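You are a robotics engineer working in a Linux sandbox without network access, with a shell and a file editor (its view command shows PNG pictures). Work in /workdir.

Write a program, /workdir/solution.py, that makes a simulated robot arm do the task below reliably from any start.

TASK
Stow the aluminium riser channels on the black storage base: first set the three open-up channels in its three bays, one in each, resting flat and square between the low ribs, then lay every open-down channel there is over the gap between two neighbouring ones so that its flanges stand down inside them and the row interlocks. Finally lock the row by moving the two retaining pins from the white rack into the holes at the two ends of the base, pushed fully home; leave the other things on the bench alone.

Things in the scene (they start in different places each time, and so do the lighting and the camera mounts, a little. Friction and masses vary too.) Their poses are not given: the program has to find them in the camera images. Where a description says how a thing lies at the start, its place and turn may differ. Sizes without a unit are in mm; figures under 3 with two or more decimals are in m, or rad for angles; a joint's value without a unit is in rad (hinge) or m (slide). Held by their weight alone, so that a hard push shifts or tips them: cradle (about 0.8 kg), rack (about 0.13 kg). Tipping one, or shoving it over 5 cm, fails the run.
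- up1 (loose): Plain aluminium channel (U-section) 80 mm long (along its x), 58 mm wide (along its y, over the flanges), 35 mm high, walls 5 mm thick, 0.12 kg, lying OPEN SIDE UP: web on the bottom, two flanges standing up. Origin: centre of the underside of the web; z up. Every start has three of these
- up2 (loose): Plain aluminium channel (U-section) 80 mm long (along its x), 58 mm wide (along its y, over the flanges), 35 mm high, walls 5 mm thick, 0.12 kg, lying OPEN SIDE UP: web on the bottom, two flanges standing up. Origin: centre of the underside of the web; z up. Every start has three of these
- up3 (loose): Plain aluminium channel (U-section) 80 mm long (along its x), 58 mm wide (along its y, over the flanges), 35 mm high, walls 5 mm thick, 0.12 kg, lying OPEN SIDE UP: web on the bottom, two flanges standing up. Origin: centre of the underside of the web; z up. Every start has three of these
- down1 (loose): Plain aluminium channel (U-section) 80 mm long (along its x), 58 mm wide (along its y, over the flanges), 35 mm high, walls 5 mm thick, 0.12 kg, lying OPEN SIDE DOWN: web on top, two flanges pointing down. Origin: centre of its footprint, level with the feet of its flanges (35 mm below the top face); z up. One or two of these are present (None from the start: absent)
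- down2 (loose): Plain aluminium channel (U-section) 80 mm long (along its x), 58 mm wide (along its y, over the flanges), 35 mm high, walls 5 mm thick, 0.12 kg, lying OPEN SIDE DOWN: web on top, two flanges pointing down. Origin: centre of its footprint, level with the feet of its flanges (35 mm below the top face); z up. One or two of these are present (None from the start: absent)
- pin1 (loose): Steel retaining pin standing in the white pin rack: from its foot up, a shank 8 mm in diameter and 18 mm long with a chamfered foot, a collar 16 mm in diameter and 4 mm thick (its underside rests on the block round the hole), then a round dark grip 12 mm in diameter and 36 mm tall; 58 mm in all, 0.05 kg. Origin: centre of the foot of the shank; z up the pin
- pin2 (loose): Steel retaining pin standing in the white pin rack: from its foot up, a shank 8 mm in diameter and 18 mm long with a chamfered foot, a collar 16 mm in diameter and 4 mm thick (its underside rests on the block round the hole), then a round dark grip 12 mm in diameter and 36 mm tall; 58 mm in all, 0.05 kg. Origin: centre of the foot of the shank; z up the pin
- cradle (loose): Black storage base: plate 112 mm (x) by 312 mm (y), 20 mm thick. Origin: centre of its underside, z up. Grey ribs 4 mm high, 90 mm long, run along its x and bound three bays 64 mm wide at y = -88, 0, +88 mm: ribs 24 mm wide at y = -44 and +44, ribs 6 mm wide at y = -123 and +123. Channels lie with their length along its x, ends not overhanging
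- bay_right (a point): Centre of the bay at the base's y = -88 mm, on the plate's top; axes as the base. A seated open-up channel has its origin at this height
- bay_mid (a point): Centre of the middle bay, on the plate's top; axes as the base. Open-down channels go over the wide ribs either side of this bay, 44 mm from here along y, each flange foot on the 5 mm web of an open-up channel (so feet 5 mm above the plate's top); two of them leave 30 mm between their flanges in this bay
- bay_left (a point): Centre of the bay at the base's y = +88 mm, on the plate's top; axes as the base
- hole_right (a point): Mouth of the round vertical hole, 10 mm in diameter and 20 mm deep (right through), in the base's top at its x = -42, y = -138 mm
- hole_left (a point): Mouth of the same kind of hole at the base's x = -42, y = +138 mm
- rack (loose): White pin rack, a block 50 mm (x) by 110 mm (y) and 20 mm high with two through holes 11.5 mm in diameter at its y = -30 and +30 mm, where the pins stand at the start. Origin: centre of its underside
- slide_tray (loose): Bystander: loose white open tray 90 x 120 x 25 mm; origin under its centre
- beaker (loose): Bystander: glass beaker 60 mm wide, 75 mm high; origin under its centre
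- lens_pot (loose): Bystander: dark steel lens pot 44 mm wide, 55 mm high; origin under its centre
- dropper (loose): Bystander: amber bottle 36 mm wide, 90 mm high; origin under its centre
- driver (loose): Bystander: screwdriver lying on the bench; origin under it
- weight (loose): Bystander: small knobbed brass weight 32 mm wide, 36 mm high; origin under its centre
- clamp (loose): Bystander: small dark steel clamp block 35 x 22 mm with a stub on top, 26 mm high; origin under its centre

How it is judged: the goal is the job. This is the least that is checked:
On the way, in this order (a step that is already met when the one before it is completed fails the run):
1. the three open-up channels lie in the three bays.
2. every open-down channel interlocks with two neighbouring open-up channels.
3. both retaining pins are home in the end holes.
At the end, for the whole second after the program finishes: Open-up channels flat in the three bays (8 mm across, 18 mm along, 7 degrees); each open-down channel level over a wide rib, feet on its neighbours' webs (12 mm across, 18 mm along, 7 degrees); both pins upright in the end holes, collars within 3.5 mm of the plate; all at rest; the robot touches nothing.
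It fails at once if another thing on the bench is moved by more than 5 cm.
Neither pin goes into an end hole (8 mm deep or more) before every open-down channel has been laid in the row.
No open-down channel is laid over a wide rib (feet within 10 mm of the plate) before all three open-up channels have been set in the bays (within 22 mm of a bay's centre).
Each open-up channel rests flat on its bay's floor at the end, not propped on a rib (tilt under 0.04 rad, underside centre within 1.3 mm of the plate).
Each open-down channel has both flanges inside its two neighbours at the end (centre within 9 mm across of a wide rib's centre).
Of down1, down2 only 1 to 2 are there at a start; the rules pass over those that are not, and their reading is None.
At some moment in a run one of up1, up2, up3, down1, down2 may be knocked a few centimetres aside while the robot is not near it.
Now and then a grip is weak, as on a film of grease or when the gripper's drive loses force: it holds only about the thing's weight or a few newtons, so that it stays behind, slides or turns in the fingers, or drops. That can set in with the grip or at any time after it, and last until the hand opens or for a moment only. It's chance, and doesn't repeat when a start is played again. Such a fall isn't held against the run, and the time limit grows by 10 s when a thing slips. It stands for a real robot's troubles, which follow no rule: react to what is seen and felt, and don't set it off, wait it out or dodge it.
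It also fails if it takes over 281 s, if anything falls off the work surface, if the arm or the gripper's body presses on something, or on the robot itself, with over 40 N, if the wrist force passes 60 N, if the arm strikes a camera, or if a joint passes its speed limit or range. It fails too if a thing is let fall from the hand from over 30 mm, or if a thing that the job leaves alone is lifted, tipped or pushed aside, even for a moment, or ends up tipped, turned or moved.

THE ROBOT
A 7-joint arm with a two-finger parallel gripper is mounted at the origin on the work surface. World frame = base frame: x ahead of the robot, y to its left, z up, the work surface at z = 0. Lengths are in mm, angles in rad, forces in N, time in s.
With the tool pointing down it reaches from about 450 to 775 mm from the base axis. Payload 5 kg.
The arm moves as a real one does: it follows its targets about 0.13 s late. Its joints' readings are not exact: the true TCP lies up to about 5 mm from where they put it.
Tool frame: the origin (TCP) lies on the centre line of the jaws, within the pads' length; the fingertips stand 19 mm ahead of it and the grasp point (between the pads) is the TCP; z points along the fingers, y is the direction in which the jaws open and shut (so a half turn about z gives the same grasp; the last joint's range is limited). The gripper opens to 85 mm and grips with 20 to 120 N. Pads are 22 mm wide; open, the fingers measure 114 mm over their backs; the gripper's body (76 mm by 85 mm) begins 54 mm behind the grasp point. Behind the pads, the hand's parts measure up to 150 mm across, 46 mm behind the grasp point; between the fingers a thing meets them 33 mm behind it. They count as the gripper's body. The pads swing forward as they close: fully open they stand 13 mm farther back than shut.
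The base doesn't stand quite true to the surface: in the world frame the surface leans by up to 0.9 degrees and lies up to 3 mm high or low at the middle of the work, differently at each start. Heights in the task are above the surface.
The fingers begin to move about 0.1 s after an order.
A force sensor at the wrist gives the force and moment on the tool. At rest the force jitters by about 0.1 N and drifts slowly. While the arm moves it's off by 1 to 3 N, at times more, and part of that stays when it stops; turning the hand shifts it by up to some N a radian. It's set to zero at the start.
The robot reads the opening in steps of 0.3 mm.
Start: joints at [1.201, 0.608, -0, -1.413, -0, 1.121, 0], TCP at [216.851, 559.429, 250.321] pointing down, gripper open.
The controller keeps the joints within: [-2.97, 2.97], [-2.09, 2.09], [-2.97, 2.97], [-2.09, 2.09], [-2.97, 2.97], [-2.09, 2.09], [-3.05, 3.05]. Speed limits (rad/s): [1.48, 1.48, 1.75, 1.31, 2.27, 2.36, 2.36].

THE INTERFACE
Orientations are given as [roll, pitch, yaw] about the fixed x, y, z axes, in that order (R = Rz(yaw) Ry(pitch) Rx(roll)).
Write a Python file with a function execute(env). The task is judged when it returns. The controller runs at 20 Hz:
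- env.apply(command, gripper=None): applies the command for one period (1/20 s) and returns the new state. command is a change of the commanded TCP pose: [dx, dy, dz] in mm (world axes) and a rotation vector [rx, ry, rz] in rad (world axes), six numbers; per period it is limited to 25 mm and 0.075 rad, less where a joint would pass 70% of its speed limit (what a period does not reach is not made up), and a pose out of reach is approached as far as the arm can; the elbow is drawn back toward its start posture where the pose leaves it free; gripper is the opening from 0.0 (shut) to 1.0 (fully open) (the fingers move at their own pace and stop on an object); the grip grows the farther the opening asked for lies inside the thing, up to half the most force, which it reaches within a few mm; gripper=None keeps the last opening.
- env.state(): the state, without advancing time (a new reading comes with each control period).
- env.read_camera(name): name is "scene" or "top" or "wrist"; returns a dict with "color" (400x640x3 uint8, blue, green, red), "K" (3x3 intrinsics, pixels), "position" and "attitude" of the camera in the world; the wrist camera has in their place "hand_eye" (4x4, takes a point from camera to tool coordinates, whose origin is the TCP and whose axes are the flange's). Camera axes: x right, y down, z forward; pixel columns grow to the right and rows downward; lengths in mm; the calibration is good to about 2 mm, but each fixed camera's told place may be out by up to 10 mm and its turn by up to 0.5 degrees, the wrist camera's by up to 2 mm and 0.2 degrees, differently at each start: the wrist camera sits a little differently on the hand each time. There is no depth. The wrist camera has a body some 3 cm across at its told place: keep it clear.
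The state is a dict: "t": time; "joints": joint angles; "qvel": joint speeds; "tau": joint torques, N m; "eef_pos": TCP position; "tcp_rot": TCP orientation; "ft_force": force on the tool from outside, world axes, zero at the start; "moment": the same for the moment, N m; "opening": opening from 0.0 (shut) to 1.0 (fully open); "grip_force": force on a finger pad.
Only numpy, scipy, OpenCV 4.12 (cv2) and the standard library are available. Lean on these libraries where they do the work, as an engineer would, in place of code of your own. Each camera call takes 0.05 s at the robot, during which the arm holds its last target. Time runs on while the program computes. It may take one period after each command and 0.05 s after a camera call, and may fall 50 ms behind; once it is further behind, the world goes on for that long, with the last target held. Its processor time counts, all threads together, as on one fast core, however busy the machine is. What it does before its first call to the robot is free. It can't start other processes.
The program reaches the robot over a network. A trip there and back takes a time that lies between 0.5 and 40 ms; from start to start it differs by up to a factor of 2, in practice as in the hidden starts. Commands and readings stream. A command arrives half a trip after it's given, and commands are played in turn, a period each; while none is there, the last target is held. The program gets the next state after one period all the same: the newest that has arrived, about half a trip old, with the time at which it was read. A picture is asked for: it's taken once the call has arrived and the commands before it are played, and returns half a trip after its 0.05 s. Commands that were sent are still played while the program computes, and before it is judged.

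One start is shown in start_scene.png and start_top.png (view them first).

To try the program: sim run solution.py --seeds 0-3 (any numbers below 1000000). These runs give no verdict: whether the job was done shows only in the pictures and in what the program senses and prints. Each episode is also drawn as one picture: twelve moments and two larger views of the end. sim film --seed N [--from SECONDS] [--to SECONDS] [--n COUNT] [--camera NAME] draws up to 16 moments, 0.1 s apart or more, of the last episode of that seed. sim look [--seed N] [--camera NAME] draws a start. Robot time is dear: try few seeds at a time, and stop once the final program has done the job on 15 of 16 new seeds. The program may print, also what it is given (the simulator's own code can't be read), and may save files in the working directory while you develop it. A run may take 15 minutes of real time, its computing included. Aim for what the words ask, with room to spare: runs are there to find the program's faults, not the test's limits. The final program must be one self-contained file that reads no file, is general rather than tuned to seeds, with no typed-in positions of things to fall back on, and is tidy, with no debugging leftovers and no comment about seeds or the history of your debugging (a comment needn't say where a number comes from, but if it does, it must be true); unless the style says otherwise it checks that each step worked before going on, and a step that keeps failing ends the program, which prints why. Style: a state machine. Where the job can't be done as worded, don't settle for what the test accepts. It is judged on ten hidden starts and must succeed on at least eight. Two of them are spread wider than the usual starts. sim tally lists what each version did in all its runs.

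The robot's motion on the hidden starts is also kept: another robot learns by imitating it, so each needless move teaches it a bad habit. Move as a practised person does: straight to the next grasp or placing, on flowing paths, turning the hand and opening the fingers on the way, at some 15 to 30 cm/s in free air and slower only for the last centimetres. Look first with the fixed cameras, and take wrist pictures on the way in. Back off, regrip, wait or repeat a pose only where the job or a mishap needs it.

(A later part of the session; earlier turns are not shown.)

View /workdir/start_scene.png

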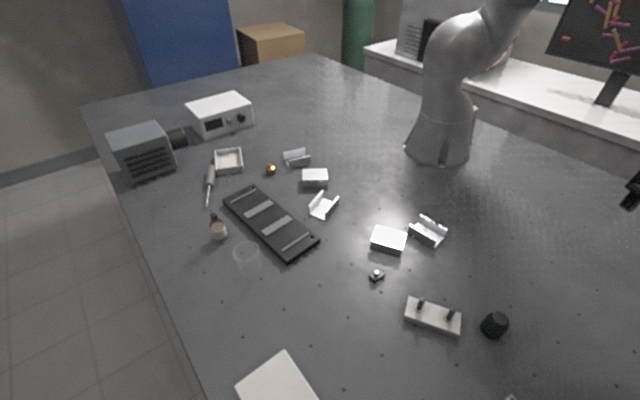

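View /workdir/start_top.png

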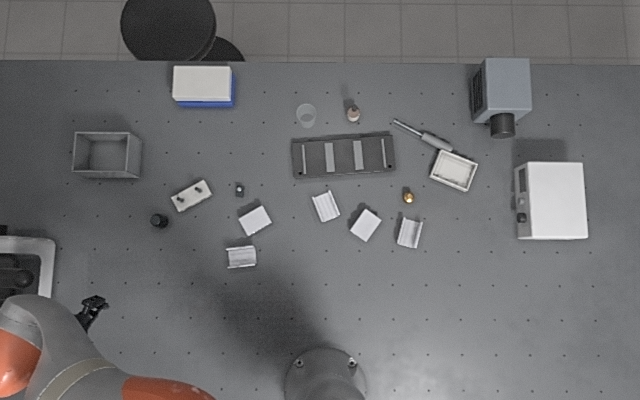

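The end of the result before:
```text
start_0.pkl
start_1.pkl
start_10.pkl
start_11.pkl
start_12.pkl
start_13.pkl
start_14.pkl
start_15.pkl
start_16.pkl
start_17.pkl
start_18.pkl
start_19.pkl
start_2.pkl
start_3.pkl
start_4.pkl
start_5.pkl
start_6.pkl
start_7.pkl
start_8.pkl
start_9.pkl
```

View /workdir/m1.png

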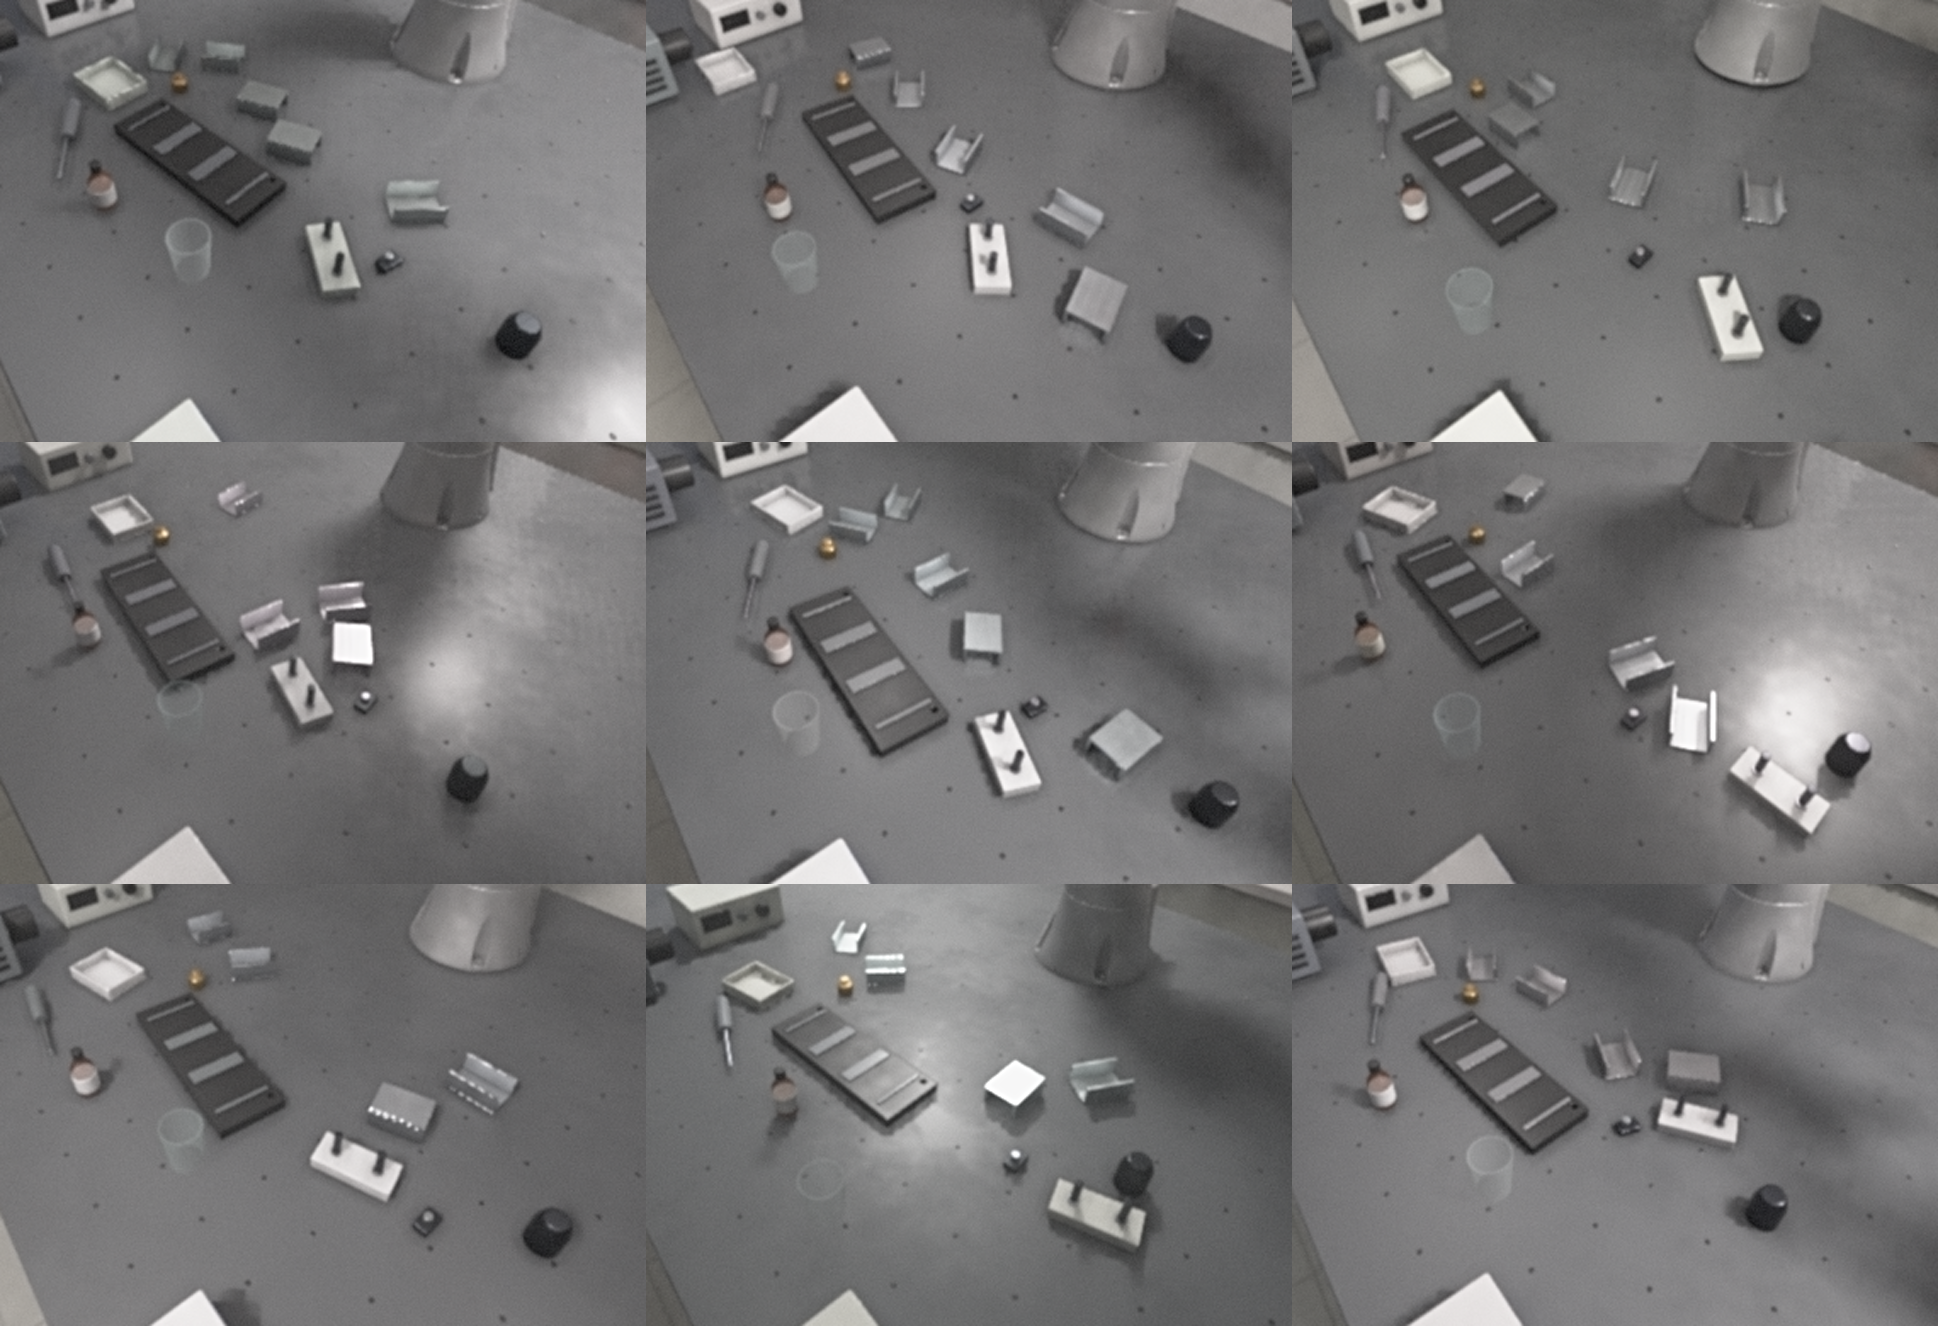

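```bash
cd /workdir; cat > vis.py <<'E'
import cv2
import numpy as np
from scipy.spatial.transform import Rotation

cv2.setNumThreads(1)

# ---------------------------------------------------------------- geometry

def pose(p=(0, 0, 0), yaw=0.0, rot=None):
    """4x4 transform from a position and either a yaw or a rotation matrix."""
    T = np.eye(4)
    c, s = np.cos(yaw), np.sin(yaw)
    T[:3, :3] = [[c, -s, 0], [s, c, 0], [0, 0, 1]] if rot is None else rot
    T[:3, 3] = p
    return T


def inverse(T):
    return pose(-T[:3, :3].T @ T[:3, 3], rot=T[:3, :3].T)


def apply(T, p):
    return np.asarray(p, float) @ T[:3, :3].T + T[:3, 3]


def yaw_of(T):
    return np.arctan2(T[1, 0], T[0, 0])


def wrap(a, period=2 * np.pi):
    return (a + period / 2) % period - period / 2


def rotvec(R):
    return cv2.Rodrigues(np.ascontiguousarray(R))[0].ravel()


def rotmat(v):
    return cv2.Rodrigues(np.asarray(v, float))[0]


def rpy(angles):
    return Rotation.from_euler("xyz", angles).as_matrix()


# ---------------------------------------------------------------- shapes

class Shape:
    """Edges that may show in a picture, and the solids that may hide them."""

    def __init__(self, step=4.0):
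        self.step = step
        self.points, self.tangents = np.zeros((0, 3)), np.zeros((0, 3))
        self.boxes = np.zeros((0, 2, 3))
        self.cylinders = []

    def line(self, a, b):
        a, b = np.array(a, float), np.array(b, float)
        length = np.linalg.norm(b - a)
        n = max(1, round(length / self.step))
        self._add(a + np.outer((np.arange(n) + 0.5) / n, b - a), np.tile((b - a) / length, (n, 1)))

    def outline(self, corners):
        for a, b in zip(corners, corners[1:] + corners[:1]):
            self.line(a, b)

    def rectangle(self, x0, x1, y0, y1, z):
        self.outline([(x0, y0, z), (x1, y0, z), (x1, y1, z), (x0, y1, z)])

    def circle(self, centre, radius, n=20):
        a = np.arange(n) * 2 * np.pi / n
        c, s = np.cos(a), np.sin(a)
        self._add(centre + radius * np.c_[c, s, 0 * a], np.c_[-s, c, 0 * a])

    def box(self, lo, hi):
        self.boxes = np.concatenate([self.boxes, [[np.minimum(lo, hi), np.maximum(lo, hi)]]])

    def cylinder(self, x, y, radius, z0, z1):
        self.cylinders.append((np.array([x, y], float), radius, z0, z1))

    def _add(self, points, tangents):
        self.points = np.vstack([self.points, points])
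        self.tangents = np.vstack([self.tangents, tangents])

    def hides(self, points, eye, margin):
        """Which points are hidden from the eye by the solids, grown by the margin."""
        ray = eye - points
        ray[np.abs(ray) < 1e-9] = 1e-9
        a = (self.boxes[:, None, 0] - margin - points) / ray
        b = (self.boxes[:, None, 1] + margin - points) / ray
        enter = np.maximum(np.minimum(a, b).max(2), 0)
        hidden = (enter < np.minimum(np.maximum(a, b).min(2), 1)).any(0)
        for centre, radius, z0, z1 in self.cylinders:
            a, b = (z0 - margin - points[:, 2]) / ray[:, 2], (z1 + margin - points[:, 2]) / ray[:, 2]
            lo, hi = np.maximum(np.minimum(a, b), 0), np.maximum(a, b)
            off, flat = points[:, :2] - centre, ray[:, :2]
            t = np.clip(-(off * flat).sum(1) / (flat * flat).sum(1), lo, hi)
            hidden |= (lo < hi) & (np.linalg.norm(off + t[:, None] * flat, axis=1) < radius + margin)
        return hidden

    def seen_from(self, eye):
        """Edge points and tangents that the shape itself does not hide."""
        points, tangents = [self.points], [self.tangents]
        for centre, radius, z0, z1 in self.cylinders:
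            d = eye[:2] - centre
            if np.linalg.norm(d) > 1.5 * radius:
                z = np.arange(z0 + 1, z1, 2.0)
                for a in np.arctan2(d[1], d[0]) + np.array([-1, 1]) * np.arccos(radius / np.linalg.norm(d)):
                    points.append(np.c_[np.tile(centre + radius * np.array([np.cos(a), np.sin(a)]), (len(z), 1)), z])
                    tangents.append(np.tile([0, 0, 1.0], (len(z), 1)))
        points, tangents = np.vstack(points), np.vstack(tangents)
        keep = ~self.hides(points, eye, -0.15)
        return points[keep], tangents[keep]


def channel_shape(open_up):
    s = Shape(5.0)
    profile = [(-29, 0), (29, 0), (29, 35), (24, 35), (24, 5), (-24, 5), (-24, 35), (-29, 35)]
    if not open_up:
        profile = [(y, 35 - z) for y, z in profile]
    for x in (-40, 40):
        s.outline([(x, y, z) for y, z in profile])
    for y, z in profile:
        s.line((-40, y, z), (40, y, z))
    s.box((-40, -29, 0 if open_up else 30), (40, 29, 5 if open_up else 35))
    for side in (-1, 1):
        s.box((-40, 24 * side, 0), (40, 29 * side, 35))
    return s


def base_shape():
    s = Shape(7.0)
    s.rectangle(-56, 56, -156, 156, 20)
    s.box((-56, -156, 0), (56, 156, 20))
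    for y, half in ((-123, 3), (-44, 12), (44, 12), (123, 3)):
        s.rectangle(-45, 45, y - half, y + half, 24)
    for y in (-138, 138):
        s.circle((-42, y, 20), 5, 12)
    return s


def rack_shape():
    s = Shape(4.0)
    s.rectangle(-25, 25, -55, 55, 20)
    s.box((-25, -55, 0), (25, 55, 20))
    return s


def pin_shape():
    s = Shape()
    for radius, z0, z1 in ((4, 0, 18), (8, 18, 22), (6, 22, 58)):
        s.cylinder(0, 0, radius, z0, z1)
    for radius, z in ((8, 18), (8, 22), (6, 22), (6, 58)):
        s.circle((0, 0, z), radius)
    return s


def pad_setback(width):
    """How far the pads stand behind their shut position at this opening."""
    return 56.9 - np.sqrt(57.15 ** 2 - (width / 2 - 5.7) ** 2)


def hand_shape(width):
    s = Shape()
    tip = 19 - pad_setback(width)
    s.box((-38, -43, -150), (38, 43, -54))
    for side in (-1, 1):
        s.box((-11, side * width / 2, tip - 38), (11, side * (width / 2 + 14.5), tip))
        s.box((-20, side * (width / 2 - 2), -70), (20, side * (width / 2 + 45), tip - 36))
    return s


UP, DOWN = channel_shape(True), channel_shape(False)
BASE, RACK, PIN = base_shape(), rack_shape(), pin_shape()


# ---------------------------------------------------------------- vision

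class View:
    """A picture with its camera pose; finds and fits shapes by their edges."""

    def __init__(self, color, K, T, blockers=()):
        self.color, self.K, self.T = color, K, T
        self.to_cam = inverse(T)
        self.blockers = list(blockers)
        self.grey = np.log(cv2.cvtColor(color, cv2.COLOR_BGR2GRAY).astype(np.float32) + 20)
        smooth = cv2.GaussianBlur(self.grey, (0, 0), 0.7)
        self.gx = cv2.Sobel(smooth, cv2.CV_32F, 1, 0, scale=1 / 8)
        self.gy = cv2.Sobel(smooth, cv2.CV_32F, 0, 1, scale=1 / 8)
        self._fields = {}

    def field(self, blur):
        """Edge direction (as a doubled angle) weighted by a saturating edge strength."""
        if blur not in self._fields:
            if blur:
                self._fields[blur] = cv2.GaussianBlur(self.field(0), (0, 0), blur)
            else:
                xx, yy = self.gx * self.gx, self.gy * self.gy
                norm = xx + yy + 0.02 ** 2
                self._fields[0] = cv2.merge([(xx - yy) / norm, 2 * self.gx * self.gy / norm])
        return self._fields[blur]

    def project(self, world):
        c = apply(self.to_cam, world)
        return c[..., :2] / np.maximum(c[..., 2:], 1) * self.K[0, 0] + self.K[:2, 2]

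    def on_plane(self, pixel, z):
        ray = self.T[:3, :3] @ np.r_[(np.asarray(pixel) - self.K[:2, 2]) / self.K[0, 0], 1]
        return self.T[:3, 3] + ray * (z - self.T[2, 3]) / ray[2]

    def edges(self, shape, T, others=()):
        """Visible edge points: world place, pixel and unit normal in the picture."""
        eye = self.T[:3, 3]
        points, tangents = shape.seen_from(apply(inverse(T), eye))
        points, tangents = apply(T, points), tangents @ T[:3, :3].T
        uv = self.project(points)
        along = self.project(points + tangents) - uv
        length = np.linalg.norm(along, axis=1)
        keep = (uv > 3).all(1) & (uv < np.array(self.grey.shape[::-1]) - 4).all(1)
        keep &= length > 0.2 * length.max()
        for other, To in [*self.blockers, *others]:
            back = inverse(To)
            keep &= ~other.hides(apply(back, points), apply(back, eye), 1.5)
        return points[keep], uv[keep], np.c_[-along[keep, 1], along[keep, 0]] / length[keep, None]

    @staticmethod
    def sample(image, uv):
        return cv2.remap(image, uv.astype(np.float32), None, cv2.INTER_LINEAR)

    def support(self, uv, normal, blur):
        """How well the picture shows an edge of this normal at each pixel, from -1 to 1."""
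        f = self.sample(self.field(blur), uv)
        nx, ny = normal.T.astype(np.float32)
        return f[..., 0] * (nx * nx - ny * ny) + f[..., 1] * (2 * nx * ny)

    def score(self, shape, T, others=()):
        _, uv, normal = self.edges(shape, T, others)
        return float(self.support(uv[None], normal, 0).sum() / (len(uv) + 10)) if len(uv) else 0.0

    def search(self, shape, T, reach, step, turns=(0.0,), others=(), count=90):
        """Best (score, pose) on a level grid of shifts and turns about T."""
        r = np.arange(-reach, reach + 0.1, step)
        shifts = np.array([(x, y, 0) for x in r for y in r if x * x + y * y <= 1.1 * reach ** 2])
        scale = self.K[0, 0] / np.linalg.norm(T[:3, 3] - self.T[:3, 3])
        blur = round(0.8 * step * scale) / 2
        moved = (shifts @ self.T[:3, :3]).astype(np.float32)
        best = (-1.0, T)
        for turn in turns:
            Tk = pose(T[:3, 3], rot=rotmat((0, 0, turn)) @ T[:3, :3])
            points, _, normal = self.edges(shape, Tk, others)
            if len(points) < 10:
                continue
            pick = np.linspace(0, len(points) - 1, min(count, len(points))).astype(int)
            c = apply(self.to_cam, points[pick]).astype(np.float32) + moved[:, None]
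            uv = c[..., :2] / c[..., 2:] * np.float32(self.K[0, 0]) + self.K[:2, 2].astype(np.float32)
            scores = self.support(uv, normal[pick], blur).mean(1)
            k = scores.argmax()
            if scores[k] > best[0]:
                best = (float(scores[k]), pose(shifts[k]) @ Tk)
        return best

    def fit(self, shape, T, sigma, prior=None, reaches=(6, 4, 3, 2, 2), others=()):
        """Gauss-Newton fit of the edges; sigma (3 shifts, 3 turns, world axes) ties T to the prior."""
        prior = T if prior is None else prior
        tie = 1 / np.asarray(sigma, float)
        for reach in reaches:
            points, uv, normal = self.edges(shape, T, others)
            if len(points) < 10:
                break
            offsets = np.arange(-reach - 0.5, reach + 0.6, 0.5)
            probe = uv[:, None] + offsets[:, None] * normal[:, None]
            gx, gy = self.sample(self.gx, probe), self.sample(self.gy, probe)
            across = np.abs(gx * normal[:, :1] + gy * normal[:, 1:])
            aligned = across > 2 * np.abs(gy * normal[:, :1] - gx * normal[:, 1:])
            left, mid, right = across[:, :-2], across[:, 1:-1], across[:, 2:]
            merit = ((mid >= left) & (mid > right) & aligned[:, 1:-1]) * mid / (mid + 0.04)
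            k = (merit * np.exp(-0.5 * (offsets[1:-1] / reach) ** 2)).argmax(1)
            at = np.arange(len(k)), k
            bend = np.minimum(left[at] - 2 * mid[at] + right[at], -1e-9)
            gap = offsets[1:-1][k] + np.clip(0.25 * (left[at] - right[at]) / bend, -0.25, 0.25)
            c = apply(self.to_cam, points)
            pull = np.c_[normal, -(normal * c[:, :2]).sum(1) / c[:, 2]] * (self.K[0, 0] / c[:, 2:])
            pull = pull @ self.T[:3, :3].T
            J = np.c_[pull, np.cross(points - T[:3, 3], pull)]
            drift = np.r_[T[:3, 3] - prior[:3, 3], rotvec(T[:3, :3] @ prior[:3, :3].T)]
            move = np.zeros(6)
            for _ in range(3):
                w = merit[at] / (1 + ((gap - J @ move) / (0.3 * reach)) ** 2) / 4
                move = np.linalg.solve((J.T * w) @ J + np.diag(tie ** 2), (J.T * w) @ gap - tie ** 2 * drift)
            T = pose(T[:3, 3] + move[:3], rot=rotmat(move[3:]) @ T[:3, :3])
        return T


def fixed_view(shot):
    return View(shot["color"], shot["K"], pose(shot["position"], rot=rpy(shot["attitude"])))
E
cat > t1.py <<'E'
from vis import *
import pickle,time,sys
def draw(v,items,s=3):
    im=cv2.resize(v.color,None,fx=s,fy=s,interpolation=cv2.INTER_CUBIC)
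    for sh,T,col in items:
        for u in v.edges(sh,T)[1]: cv2.circle(im,tuple(np.round((u+.5)*s-.5).astype(int)),1,col,-1)
    return im
FLAT=(30,30,.01,1e-4,1e-4,.5)
def spots(top):
    k=cv2.getStructuringElement(cv2.MORPH_RECT,(35,35))
    hat=cv2.morphologyEx(cv2.GaussianBlur(top.grey,(0,0),1),cv2.MORPH_TOPHAT,k)
    hat=cv2.GaussianBlur(np.minimum(hat,.35),(0,0),6)
    pk=np.argwhere((hat==cv2.dilate(hat,np.ones((11,11))))&(hat>.08))
    out=[]
    for v,u in pk:
        p=top.on_plane((u,v),20)
        if 350<np.hypot(*p[:2])<850 and p[0]>100 and abs(p[1])<650: out.append((p*[1,1,0],hat[v,u]))
    return out
if __name__=='__main__':
  for i in range(20):
    d=pickle.load(open(f'data/start_{i}.pkl','rb'))
    t=time.time()
    top,sc=fixed_view(d['top']),fixed_view(d['scene'])
    print('seed',i)
    for p,h in spots(top):
        row=[]
        for sh in (UP,DOWN,RACK):
            s,T=top.search(sh,pose(p),15,3,np.radians(np.arange(0,180,7.5)))
            T=top.fit(sh,T,FLAT,reaches=(2,1.5,1.5))
            s2,T2=sc.search(sh,T,28,2)
            T2=sc.fit(sh,T2,(30,30,.01,1e-4,1e-4,.03),reaches=(2,1.5,1.5))
            row+=[top.score(sh,T),sc.score(sh,T2)]
        if max(row[::2])>.25: print(np.round(p[:2]),round(h,2),np.round(row,2))
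    print(time.time()-t)
E
python3 t1.py
```

```text
seed 0
[ 652. -342.] 0.35 [0.32 0.31 0.42 0.32 0.34 0.31]
[631.  45.] 0.22 [0.32 0.45 0.34 0.37 0.41 0.57]
[616. 309.] 0.31 [0.51 0.43 0.43 0.39 0.81 0.59]
[612. -43.] 0.21 [0.38 0.5  0.28 0.42 0.43 0.52]
[ 595. -119.] 0.14 [0.33 0.31 0.22 0.31 0.46 0.41]
[ 559. -585.] 0.23 [0.21 0.32 0.08 0.31 0.46 0.54]
[507. -99.] 0.24 [0.22 0.12 0.19 0.11 0.27 0.31]
[ 468. -584.] 0.19 [0.36 0.11 0.41 0.25 0.43 0.32]
[467. 179.] 0.33 [0.64 0.45 0.84 0.62 0.36 0.31]
[ 433. -250.] 0.32 [0.6  0.44 0.68 0.23 0.4  0.41]
[429. -64.] 0.32 [0.71 0.49 0.82 0.29 0.41 0.45]
[375. 413.] 0.31 [0.5  0.56 0.46 0.33 0.43 0.36]
1.8167197704315186
seed 1
[ 707. -211.] 0.21 [0.23 0.1  0.17 0.11 0.32 0.25]
[ 625. -313.] 0.35 [0.23 0.2  0.37 0.23 0.35 0.49]
[ 622. -154.] 0.1 [0.29 0.36 0.18 0.21 0.4  0.52]
[607. -82.] 0.21 [0.27 0.3  0.37 0.3  0.37 0.43]
[600.   4.] 0.2 [0.34 0.19 0.35 0.35 0.38 0.52]
[587. 166.] 0.22 [0.24 0.19 0.27 0.14 0.22 0.26]
[582.  76.] 0.12 [0.33 0.29 0.24 0.22 0.37 0.52]
[574. 255.] 0.3 [0.67 0.53 0.58 0.23 0.82 0.74]
[ 550. -566.] 0.23 [0.21 0.12 0.11 0.19 0.48 0.5 ]
[ 497. -323.] 0.32 [0.61 0.38 0.58 0.23 0.43 0.29]
[496. -48.] 0.25 [0.23 0.43 0.35 0.13 0.23 0.48]
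[464.  44.] 0.32 [0.68 0.48 0.84 0.57 0.36 0.3 ]
[ 452. -567.] 0.2 [0.31 0.06 0.36 0.08 0.27 0.18]
[435. -83.] 0.32 [0.64 0.48 0.81 0.58 0.36 0.35]
[ 404. -245.] 0.32 [0.55 0.56 0.67 0.54 0.47 0.4 ]
[405. 264.] 0.3 [0.69 0.51 0.76 0.42 0.41 0.32]
1.798034906387329
seed 2
[ 700. -478.] 0.35 [0.25 0.14 0.48 0.33 0.27 0.21]
[606. -23.] 0.21 [0.33 0.49 0.38 0.43 0.37 0.44]
[ 604. -113.] 0.22 [0.34 0.46 0.38 0.39 0.42 0.47]
[592. 241.] 0.31 [0.67 0.65 0.52 0.42 0.81 0.72]
[ 589. -185.] 0.12 [0.3  0.39 0.25 0.07 0.41 0.65]
[ 567. -584.] 0.24 [0.2  0.3  0.09 0.28 0.44 0.34]
[543. 390.] 0.32 [0.46 0.29 0.48 0.52 0.36 0.34]
[526. 285.] 0.31 [0.2  0.21 0.31 0.21 0.19 0.2 ]
[ 487. -227.] 0.3 [0.2  0.16 0.32 0.27 0.19 0.22]
[ 477. -585.] 0.2 [0.34 0.27 0.38 0.29 0.42 0.15]
[458. 266.] 0.33 [0.7  0.53 0.71 0.5  0.45 0.38]
[434. 481.] 0.18 [0.19 0.22 0.29 0.12 0.22 0.09]
[ 437. -165.] 0.32 [0.66 0.52 0.79 0.33 0.43 0.34]
[ 424. -327.] 0.32 [0.49 0.37 0.64 0.52 0.33 0.3 ]
[219. 648.] 0.13 [0.19 0.04 0.21 0.04 0.25 0.11]
1.529822587966919
seed 3
[ 764. -157.] 0.14 [0.15 0.27 0.13 0.11 0.28 0.29]
[752. -53.] 0.19 [0.15 0.16 0.16 0.1  0.33 0.22]
[670. -22.] 0.2 [0.34 0.48 0.37 0.3  0.45 0.48]
[ 669. -113.] 0.22 [0.24 0.38 0.26 0.3  0.43 0.64]
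[ 668. -185.] 0.15 [0.34 0.33 0.25 0.11 0.47 0.6 ]
[634.  52.] 0.1 [0.29 0.18 0.32 0.15 0.27 0.36]
[ 618. -377.] 0.35 [0.32 0.51 0.48 0.26 0.4  0.32]
[ 568. -120.] 0.33 [0.6  0.42 0.76 0.57 0.3  0.33]
[ 558. -209.] 0.33 [0.25 0.13 0.29 0.13 0.41 0.28]
[542. 371.] 0.31 [0.67 0.36 0.54 0.21 0.83 0.69]
[ 554. -596.] 0.24 [0.24 0.13 0.16 0.24 0.39 0.44]
[482. 118.] 0.31 [0.62 0.52 0.69 0.37 0.49 0.41]
[ 477. -191.] 0.34 [0.75 0.43 0.72 0.29 0.4  0.28]
[ 465. -595.] 0.2 [0.26 0.17 0.27 0.16 0.39 0.29]
[345. 274.] 0.32 [0.69 0.53 0.73 0.33 0.42 0.34]
1.7409088611602783
seed 4
[785. 158.] 0.19 [0.26 0.04 0.26 0.03 0.2  0.06]
[ 754. -136.] 0.3 [0.18 0.3  0.18 0.32 0.27 0.28]
[701.  52.] 0.09 [0.31 0.39 0.24 0.16 0.4  0.58]
[672. -23.] 0.19 [0.33 0.43 0.17 0.35 0.41 0.45]
[ 657. -111.] 0.2 [0.3  0.41 0.34 0.41 0.39 0.43]
[ 639. -266.] 0.34 [0.23 0.3  0.24 0.14 0.3  0.39]
[591. 204.] 0.31 [0.63 0.48 0.56 0.24 0.82 0.7 ]
[ 580. -357.] 0.34 [0.36 0.23 0.43 0.36 0.52 0.45]
[545.  88.] 0.32 [0.65 0.53 0.72 0.4  0.48 0.44]
[ 544. -588.] 0.19 [0.23 0.14 0.08 0.   0.44 0.4 ]
[485. 207.] 0.32 [0.66 0.38 0.81 0.59 0.36 0.36]
[ 443. -585.] 0.15 [0.21 0.13 0.24 0.06 0.29 0.25]
[416. 125.] 0.32 [0.7  0.54 0.82 0.41 0.39 0.42]
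[ 344. -258.] 0.32 [0.71 0.45 0.78 0.26 0.46 0.33]
1.4815106391906738
seed 5
[760. -36.] 0.23 [0.16 0.42 0.2  0.22 0.27 0.43]
[681.  19.] 0.21 [0.35 0.43 0.31 0.4  0.39 0.58]
[679. 103.] 0.21 [0.27 0.47 0.25 0.35 0.39 0.58]
[ 649. -163.] 0.22 [0.21 0.12 0.33 0.08 0.12 0.09]
[602. 192.] 0.31 [0.2  0.13 0.1  0.24 0.27 0.31]
[ 592. -366.] 0.35 [0.44 0.13 0.53 0.36 0.4  0.48]
[595. 300.] 0.33 [0.6  0.46 0.53 0.29 0.83 0.73]
[ 551. -581.] 0.24 [0.21 0.23 0.1  0.12 0.44 0.49]
[552. 305.] 0.33 [0.28 0.15 0.19 0.19 0.29 0.26]
[ 511. -239.] 0.32 [0.6  0.54 0.66 0.41 0.38 0.44]
[506. 138.] 0.32 [0.65 0.39 0.78 0.61 0.37 0.34]
[474. 395.] 0.32 [0.54 0.32 0.69 0.59 0.31 0.41]
[ 456. -579.] 0.2 [0.31 0.07 0.35 0.2  0.3  0.13]
[ 458. -273.] 0.25 [0.24 0.27 0.36 0.19 0.24 0.19]
[457. -25.] 0.27 [0.67 0.54 0.77 0.38 0.46 0.37]
[ 384. -251.] 0.32 [0.67 0.49 0.68 0.35 0.43 0.38]
1.6251485347747803
seed 6
[821. 153.] 0.19 [0.24 0.07 0.28 0.1  0.21 0.13]
[ 743. -214.] 0.21 [0.3  0.37 0.17 0.34 0.41 0.27]
[ 687. -301.] 0.33 [0.24 0.23 0.21 0.11 0.32 0.24]
[660.  28.] 0.08 [0.36 0.38 0.18 0.18 0.5  0.61]
[648. -50.] 0.18 [0.35 0.44 0.34 0.28 0.41 0.46]
[ 647. -143.] 0.2 [0.29 0.49 0.39 0.36 0.4  0.46]
[ 625. -393.] 0.34 [0.39 0.47 0.47 0.33 0.4  0.69]
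[ 550. -167.] 0.19 [0.26 0.05 0.24 0.1  0.28 0.22]
[ 557. -600.] 0.19 [0.19 0.19 0.07 0.06 0.45 0.52]
[542.   8.] 0.11 [0.21 0.08 0.17 0.14 0.27 0.27]
[528. 316.] 0.28 [0.59 0.67 0.61 0.53 0.5  0.55]
[517. 212.] 0.32 [0.68 0.57 0.76 0.38 0.47 0.49]
[519. -84.] 0.31 [0.65 0.52 0.8  0.36 0.49 0.39]
[507. 477.] 0.32 [0.54 0.49 0.41 0.43 0.62 0.68]
[ 459. -595.] 0.16 [0.24 0.18 0.25 0.05 0.31 0.24]
[ 380. -287.] 0.32 [0.62 0.29 0.72 0.48 0.33 0.23]
1.698434829711914
seed 7
[ 664. -349.] 0.34 [0.32 0.24 0.45 0.2  0.46 0.32]
[642.   4.] 0.18 [0.33 0.4  0.38 0.31 0.44 0.4 ]
[638. -82.] 0.19 [0.3  0.44 0.37 0.38 0.43 0.39]
[588. 267.] 0.3 [0.54 0.21 0.52 0.3  0.82 0.63]
[ 600. -159.] 0.09 [0.37 0.17 0.23 0.11 0.34 0.32]
[ 580. -232.] 0.24 [0.17 0.05 0.26 0.06 0.26 0.22]
[ 556. -589.] 0.22 [0.19 0.31 0.12 0.26 0.37 0.44]
[524. -84.] 0.14 [0.26 0.13 0.15 0.16 0.27 0.34]
[499. 240.] 0.34 [0.59 0.47 0.74 0.63 0.3  0.39]
[ 466. -587.] 0.18 [0.32 0.13 0.35 0.31 0.23 0.2 ]
[ 433. -205.] 0.31 [0.69 0.39 0.68 0.47 0.37 0.32]
[ 418. -365.] 0.32 [0.61 0.51 0.65 0.43 0.5  0.38]
[342. 261.] 0.28 [0.66 0.46 0.62 0.35 0.41 0.41]
1.7923188209533691
seed 8
[716. -13.] 0.26 [0.19 0.29 0.12 0.15 0.29 0.31]
[619.  71.] 0.21 [0.42 0.34 0.28 0.22 0.68 0.44]
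[ 624. -105.] 0.21 [0.3  0.4  0.29 0.29 0.41 0.5 ]
[ 630. -354.] 0.35 [0.36 0.32 0.47 0.21 0.48 0.63]
[618. -15.] 0.21 [0.31 0.38 0.32 0.29 0.43 0.42]
[ 624. -254.] 0.33 [0.22 0.22 0.26 0.16 0.29 0.4 ]
[567. 143.] 0.17 [0.28 0.2  0.28 0.04 0.21 0.16]
[537. 394.] 0.33 [0.36 0.36 0.34 0.34 0.79 0.7 ]
[ 552. -597.] 0.23 [ 0.26  0.15  0.18 -0.02  0.48  0.43]
[463. 182.] 0.32 [0.64 0.29 0.83 0.52 0.37 0.38]
[ 408. -226.] 0.27 [0.69 0.64 0.69 0.47 0.45 0.47]
[385. 319.] 0.19 [0.3  0.34 0.4  0.28 0.21 0.35]
[ 385. -394.] 0.32 [0.61 0.57 0.49 0.34 0.46 0.35]
[344. 258.] 0.31 [0.72 0.5  0.69 0.34 0.42 0.43]
1.4447400569915771
seed 9
[783. -99.] 0.26 [0.07 0.06 0.07 0.15 0.25 0.18]
[ 676. -211.] 0.16 [0.18 0.1  0.26 0.07 0.28 0.33]
[671. -38.] 0.21 [0.36 0.5  0.37 0.4  0.38 0.43]
[ 663. -106.] 0.12 [0.39 0.51 0.38 0.07 0.39 0.58]
[ 655. -385.] 0.35 [0.32 0.17 0.41 0.17 0.38 0.34]
[664.  53.] 0.22 [0.37 0.48 0.26 0.34 0.41 0.55]
[644. 129.] 0.16 [0.39 0.32 0.27 0.25 0.43 0.7 ]
[ 568. -585.] 0.22 [0.17 0.33 0.06 0.28 0.43 0.52]
[567.  74.] 0.33 [0.31 0.18 0.27 0.1  0.25 0.34]
[ 535. -274.] 0.32 [0.63 0.4  0.61 0.25 0.42 0.36]
[ 484. -139.] 0.32 [0.62 0.55 0.74 0.42 0.37 0.45]
[ 471. -584.] 0.18 [0.33 0.08 0.4  0.23 0.34 0.35]
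[486. 269.] 0.3 [0.6  0.43 0.57 0.44 0.83 0.66]
[426. 199.] 0.32 [0.66 0.46 0.83 0.62 0.36 0.38]
1.4492156505584717
seed 10
[618.  27.] 0.09 [0.33 0.37 0.17 0.4  0.44 0.6 ]
[610. -44.] 0.21 [0.33 0.48 0.28 0.42 0.38 0.47]
[ 604. -206.] 0.1 [0.23 0.35 0.26 0.39 0.34 0.62]
[ 596. -132.] 0.2 [0.29 0.39 0.35 0.35 0.4  0.62]
[576. 325.] 0.3 [0.6  0.27 0.43 0.35 0.83 0.65]
[ 557. -339.] 0.35 [0.3  0.38 0.43 0.34 0.38 0.35]
[ 547. -584.] 0.22 [0.22 0.09 0.15 0.12 0.43 0.49]
[ 458. -581.] 0.19 [0.34 0.08 0.38 0.22 0.37 0.28]
[428. 158.] 0.31 [0.59 0.57 0.81 0.56 0.35 0.37]
[ 431. -204.] 0.32 [0.6  0.56 0.7  0.4  0.42 0.42]
[421. -36.] 0.31 [0.55 0.64 0.78 0.61 0.36 0.33]
[326. 373.] 0.32 [0.45 0.42 0.54 0.62 0.41 0.34]
1.6769466400146484
seed 11
[769. 173.] 0.17 [0.2  0.04 0.27 0.04 0.17 0.05]
[764. -43.] 0.27 [0.23 0.32 0.13 0.23 0.3  0.31]
[ 736. -210.] 0.32 [0.28 0.34 0.2  0.32 0.36 0.31]
[ 720. -273.] 0.33 [0.18 0.11 0.12 0.14 0.34 0.27]
[670. -36.] 0.22 [0.33 0.45 0.22 0.37 0.42 0.44]
[ 664. -393.] 0.35 [0.41 0.19 0.37 0.23 0.54 0.32]
[ 656. -120.] 0.2 [0.28 0.44 0.28 0.47 0.36 0.48]
[ 656. -123.] 0.2 [0.28 0.51 0.29 0.47 0.4  0.45]
[ 552. -587.] 0.23 [0.28 0.13 0.16 0.01 0.43 0.44]
[516. 263.] 0.33 [0.7  0.59 0.75 0.43 0.52 0.59]
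[515.  -9.] 0.31 [0.65 0.61 0.81 0.41 0.42 0.48]
[489. 417.] 0.31 [0.66 0.38 0.48 0.37 0.82 0.71]
[ 440. -197.] 0.31 [0.65 0.46 0.73 0.3  0.43 0.34]
[418. 246.] 0.32 [0.62 0.45 0.81 0.61 0.34 0.25]
1.7682530879974365
seed 12
[ 759. -119.] 0.32 [0.22 0.37 0.17 0.31 0.26 0.26]
[683. 122.] 0.17 [0.3  0.34 0.24 0.14 0.44 0.59]
[677.  47.] 0.22 [0.28 0.33 0.23 0.36 0.43 0.58]
[675. -43.] 0.21 [0.29 0.4  0.3  0.42 0.43 0.43]
[ 591. -367.] 0.34 [0.36 0.18 0.35 0.33 0.42 0.31]
[ 579. -469.] 0.34 [0.24 0.37 0.26 0.16 0.25 0.38]
[566. 230.] 0.32 [0.25 0.25 0.26 0.23 0.14 0.13]
[551. 135.] 0.32 [0.66 0.42 0.81 0.6  0.48 0.33]
[ 555. -583.] 0.2 [0.21 0.25 0.04 0.08 0.44 0.43]
[ 540. -140.] 0.35 [0.17 0.18 0.2  0.09 0.26 0.31]
[ 529. -278.] 0.33 [0.48 0.59 0.25 0.61 0.32 0.4 ]
[507. 521.] 0.15 [0.26 0.17 0.29 0.11 0.15 0.29]
[507. 407.] 0.32 [0.64 0.55 0.53 0.32 0.39 0.52]
[400. 270.] 0.32 [0.7  0.61 0.8  0.43 0.39 0.43]
[ 384. -610.] 0.13 [0.29 0.11 0.18 0.14 0.25 0.21]
[372. 522.] 0.17 [0.17 0.07 0.29 0.06 0.13 0.12]
1.6259143352508545
seed 13
[ 699. -280.] 0.13 [0.19 0.15 0.07 0.06 0.35 0.27]
[603. 128.] 0.2 [0.3  0.35 0.36 0.34 0.38 0.42]
[601.  34.] 0.21 [0.28 0.49 0.35 0.4  0.37 0.48]
[585. -37.] 0.12 [0.36 0.48 0.31 0.11 0.35 0.51]
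[ 581. -315.] 0.35 [0.43 0.18 0.56 0.36 0.32 0.51]
[ 563. -585.] 0.23 [0.2  0.32 0.16 0.12 0.47 0.53]
[533. 316.] 0.33 [0.65 0.57 0.56 0.45 0.82 0.74]
[531. 437.] 0.12 [0.29 0.12 0.33 0.18 0.33 0.16]
[ 473. -582.] 0.19 [0.33 0.18 0.42 0.29 0.35 0.33]
[456. 275.] 0.31 [0.25 0.18 0.24 0.18 0.29 0.13]
[435.  76.] 0.31 [0.73 0.56 0.82 0.44 0.48 0.4 ]
[434. -34.] 0.32 [0.66 0.55 0.8  0.38 0.39 0.33]
[407. 241.] 0.31 [0.67 0.45 0.76 0.33 0.48 0.37]
[ 359. -290.] 0.32 [0.54 0.43 0.7  0.54 0.38 0.48]
1.5400056838989258
seed 14
[733. -22.] 0.22 [0.21 0.13 0.18 0.31 0.26 0.25]
[ 735. -179.] 0.25 [0.12 0.23 0.1  0.23 0.28 0.27]
[673. -23.] 0.2 [0.27 0.36 0.28 0.37 0.43 0.51]
[648.  63.] 0.2 [0.38 0.43 0.28 0.33 0.47 0.55]
[ 659. -332.] 0.34 [0.28 0.17 0.41 0.22 0.48 0.27]
[ 550. -582.] 0.23 [0.24 0.03 0.14 0.23 0.46 0.44]
[530.  62.] 0.34 [0.63 0.36 0.5  0.55 0.3  0.29]
[486. 459.] 0.3 [0.5  0.4  0.38 0.29 0.83 0.68]
[500. -79.] 0.25 [0.71 0.49 0.72 0.32 0.53 0.43]
[ 456. -174.] 0.32 [0.62 0.39 0.77 0.32 0.34 0.27]
[ 467. -582.] 0.2 [0.39 0.13 0.4  0.18 0.3  0.25]
[416. 439.] 0.31 [0.25 0.19 0.22 0.16 0.26 0.24]
[387. 293.] 0.31 [0.61 0.45 0.77 0.67 0.45 0.37]
[342. 422.] 0.32 [0.56 0.54 0.59 0.31 0.48 0.42]
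[ 320. -613.] 0.14 [0.2  0.1  0.31 0.09 0.09 0.09]
2.0147063732147217
seed 15
[675. 230.] 0.09 [0.17 0.26 0.12 0.14 0.43 0.66]
[657. 161.] 0.19 [0.29 0.34 0.33 0.23 0.42 0.54]
[645.  73.] 0.18 [0.35 0.37 0.38 0.3  0.43 0.37]
[ 606. -272.] 0.34 [0.12 0.24 0.12 0.15 0.26 0.44]
[557. 260.] 0.33 [0.69 0.41 0.61 0.24 0.82 0.7 ]
[ 563. -369.] 0.34 [0.29 0.15 0.39 0.46 0.46 0.37]
[ 557. -148.] 0.3 [0.63 0.44 0.6  0.28 0.47 0.48]
[ 554. -579.] 0.19 [0.25 0.32 0.2  0.23 0.34 0.35]
[486.  51.] 0.32 [0.68 0.57 0.83 0.69 0.39 0.32]
[ 472. -224.] 0.33 [0.51 0.47 0.67 0.32 0.37 0.4 ]
[461. 268.] 0.33 [0.33 0.53 0.27 0.2  0.2  0.37]
[ 465. -581.] 0.16 [0.33 0.15 0.41 0.14 0.29 0.12]
[ 352. -619.] 0.15 [0.36 0.07 0.24 0.04 0.27 0.05]
1.976320505142212
seed 16
[717.  96.] 0.1 [0.25 0.36 0.25 0.35 0.52 0.46]
[702.  23.] 0.19 [0.21 0.38 0.3  0.41 0.41 0.38]
[696. -65.] 0.19 [0.32 0.43 0.31 0.41 0.43 0.41]
[ 664. -220.] 0.34 [0.23 0.29 0.32 0.1  0.26 0.42]
[ 661. -332.] 0.34 [0.35 0.19 0.27 0.2  0.36 0.31]
[624. 253.] 0.31 [0.52 0.28 0.42 0.27 0.83 0.69]
[589. -12.] 0.22 [0.26 0.19 0.2  0.1  0.18 0.28]
[ 563. -199.] 0.33 [0.67 0.59 0.65 0.35 0.41 0.51]
[ 550. -604.] 0.21 [0.22 0.33 0.12 0.2  0.45 0.42]
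[548. 256.] 0.31 [0.28 0.09 0.22 0.1  0.26 0.24]
[507. -52.] 0.27 [0.71 0.53 0.67 0.3  0.46 0.48]
[457. 320.] 0.33 [0.56 0.35 0.7  0.61 0.31 0.28]
[ 434. -342.] 0.32 [0.43 0.4  0.57 0.59 0.33 0.37]
[443. 209.] 0.31 [0.72 0.47 0.74 0.33 0.43 0.45]
[422. 396.] 0.13 [0.27 0.14 0.25 0.23 0.22 0.22]
[ 376. -630.] 0.12 [0.19 0.11 0.31 0.13 0.12 0.03]
1.8923022747039795
seed 17
[ 691. -282.] 0.15 [0.25 0.18 0.17 0.04 0.46 0.25]
[657. 109.] 0.2 [0.31 0.38 0.38 0.25 0.39 0.45]
[659.  20.] 0.19 [0.39 0.43 0.34 0.31 0.4  0.45]
[ 580. -325.] 0.35 [0.39 0.2  0.49 0.34 0.27 0.52]
[ 541. -575.] 0.24 [0.2  0.08 0.18 0.11 0.4  0.36]
[502. 347.] 0.34 [0.31 0.27 0.36 0.43 0.56 0.48]
[446.  20.] 0.32 [0.63 0.44 0.83 0.58 0.35 0.39]
[ 450. -571.] 0.21 [0.29 0.05 0.37 0.13 0.27 0.15]
[405. 360.] 0.3 [0.58 0.59 0.63 0.37 0.46 0.49]
[396. 185.] 0.31 [0.66 0.48 0.79 0.49 0.39 0.45]
[ 347. -226.] 0.32 [0.71 0.41 0.72 0.34 0.43 0.37]
1.481196403503418
seed 18
[834. 156.] 0.21 [0.28 0.08 0.33 0.06 0.23 0.05]
[724. -77.] 0.21 [0.24 0.2  0.21 0.15 0.26 0.18]
[ 717. -419.] 0.23 [0.28 0.22 0.31 0.26 0.33 0.27]
[668. 175.] 0.1 [0.29 0.38 0.2  0.38 0.45 0.64]
[656. 109.] 0.21 [0.28 0.48 0.28 0.33 0.38 0.52]
[642.  12.] 0.24 [0.32 0.51 0.2  0.42 0.31 0.4 ]
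[634. -47.] 0.23 [0.52 0.51 0.28 0.42 0.42 0.51]
[ 634. -395.] 0.34 [0.38 0.3  0.36 0.29 0.51 0.35]
[540. 381.] 0.3 [0.49 0.43 0.48 0.4  0.81 0.64]
[ 560. -581.] 0.2 [0.21 0.24 0.1  0.12 0.46 0.52]
[545.   1.] 0.27 [0.29 0.33 0.22 0.27 0.26 0.36]
[488. -52.] 0.32 [0.66 0.45 0.83 0.52 0.33 0.42]
[ 490. -307.] 0.3 [0.6  0.27 0.46 0.18 0.45 0.22]
[457.  78.] 0.31 [0.64 0.56 0.8  0.61 0.35 0.48]
[451. 204.] 0.27 [0.67 0.47 0.66 0.33 0.34 0.49]
[ 460. -577.] 0.2 [0.2  0.11 0.22 0.13 0.31 0.25]
[104. 533.] 0.17 [0.18 0.01 0.13 0.02 0.28 0.04]
[101. 420.] 0.13 [0.14 0.04 0.08 0.02 0.27 0.05]
1.634033203125
seed 19
[723. 198.] 0.09 [0.18 0.21 0.11 0.29 0.31 0.4 ]
[685. 131.] 0.18 [0.28 0.38 0.27 0.4  0.42 0.51]
[679.  41.] 0.19 [0.34 0.42 0.23 0.25 0.43 0.49]
[ 633. -296.] 0.34 [0.28 0.51 0.31 0.35 0.42 0.38]
[584. 197.] 0.34 [0.19 0.02 0.31 0.34 0.2  0.29]
[ 563. -575.] 0.2 [0.24 0.19 0.19 0.06 0.44 0.43]
[550. 108.] 0.33 [0.71 0.57 0.74 0.38 0.49 0.43]
[ 503. -380.] 0.31 [0.4  0.42 0.53 0.56 0.29 0.28]
[477. -15.] 0.3 [0.75 0.51 0.77 0.28 0.51 0.53]
[442. 382.] 0.31 [0.67 0.44 0.45 0.44 0.82 0.65]
[404. 262.] 0.32 [0.71 0.55 0.76 0.35 0.35 0.38]
1.6227545738220215
```

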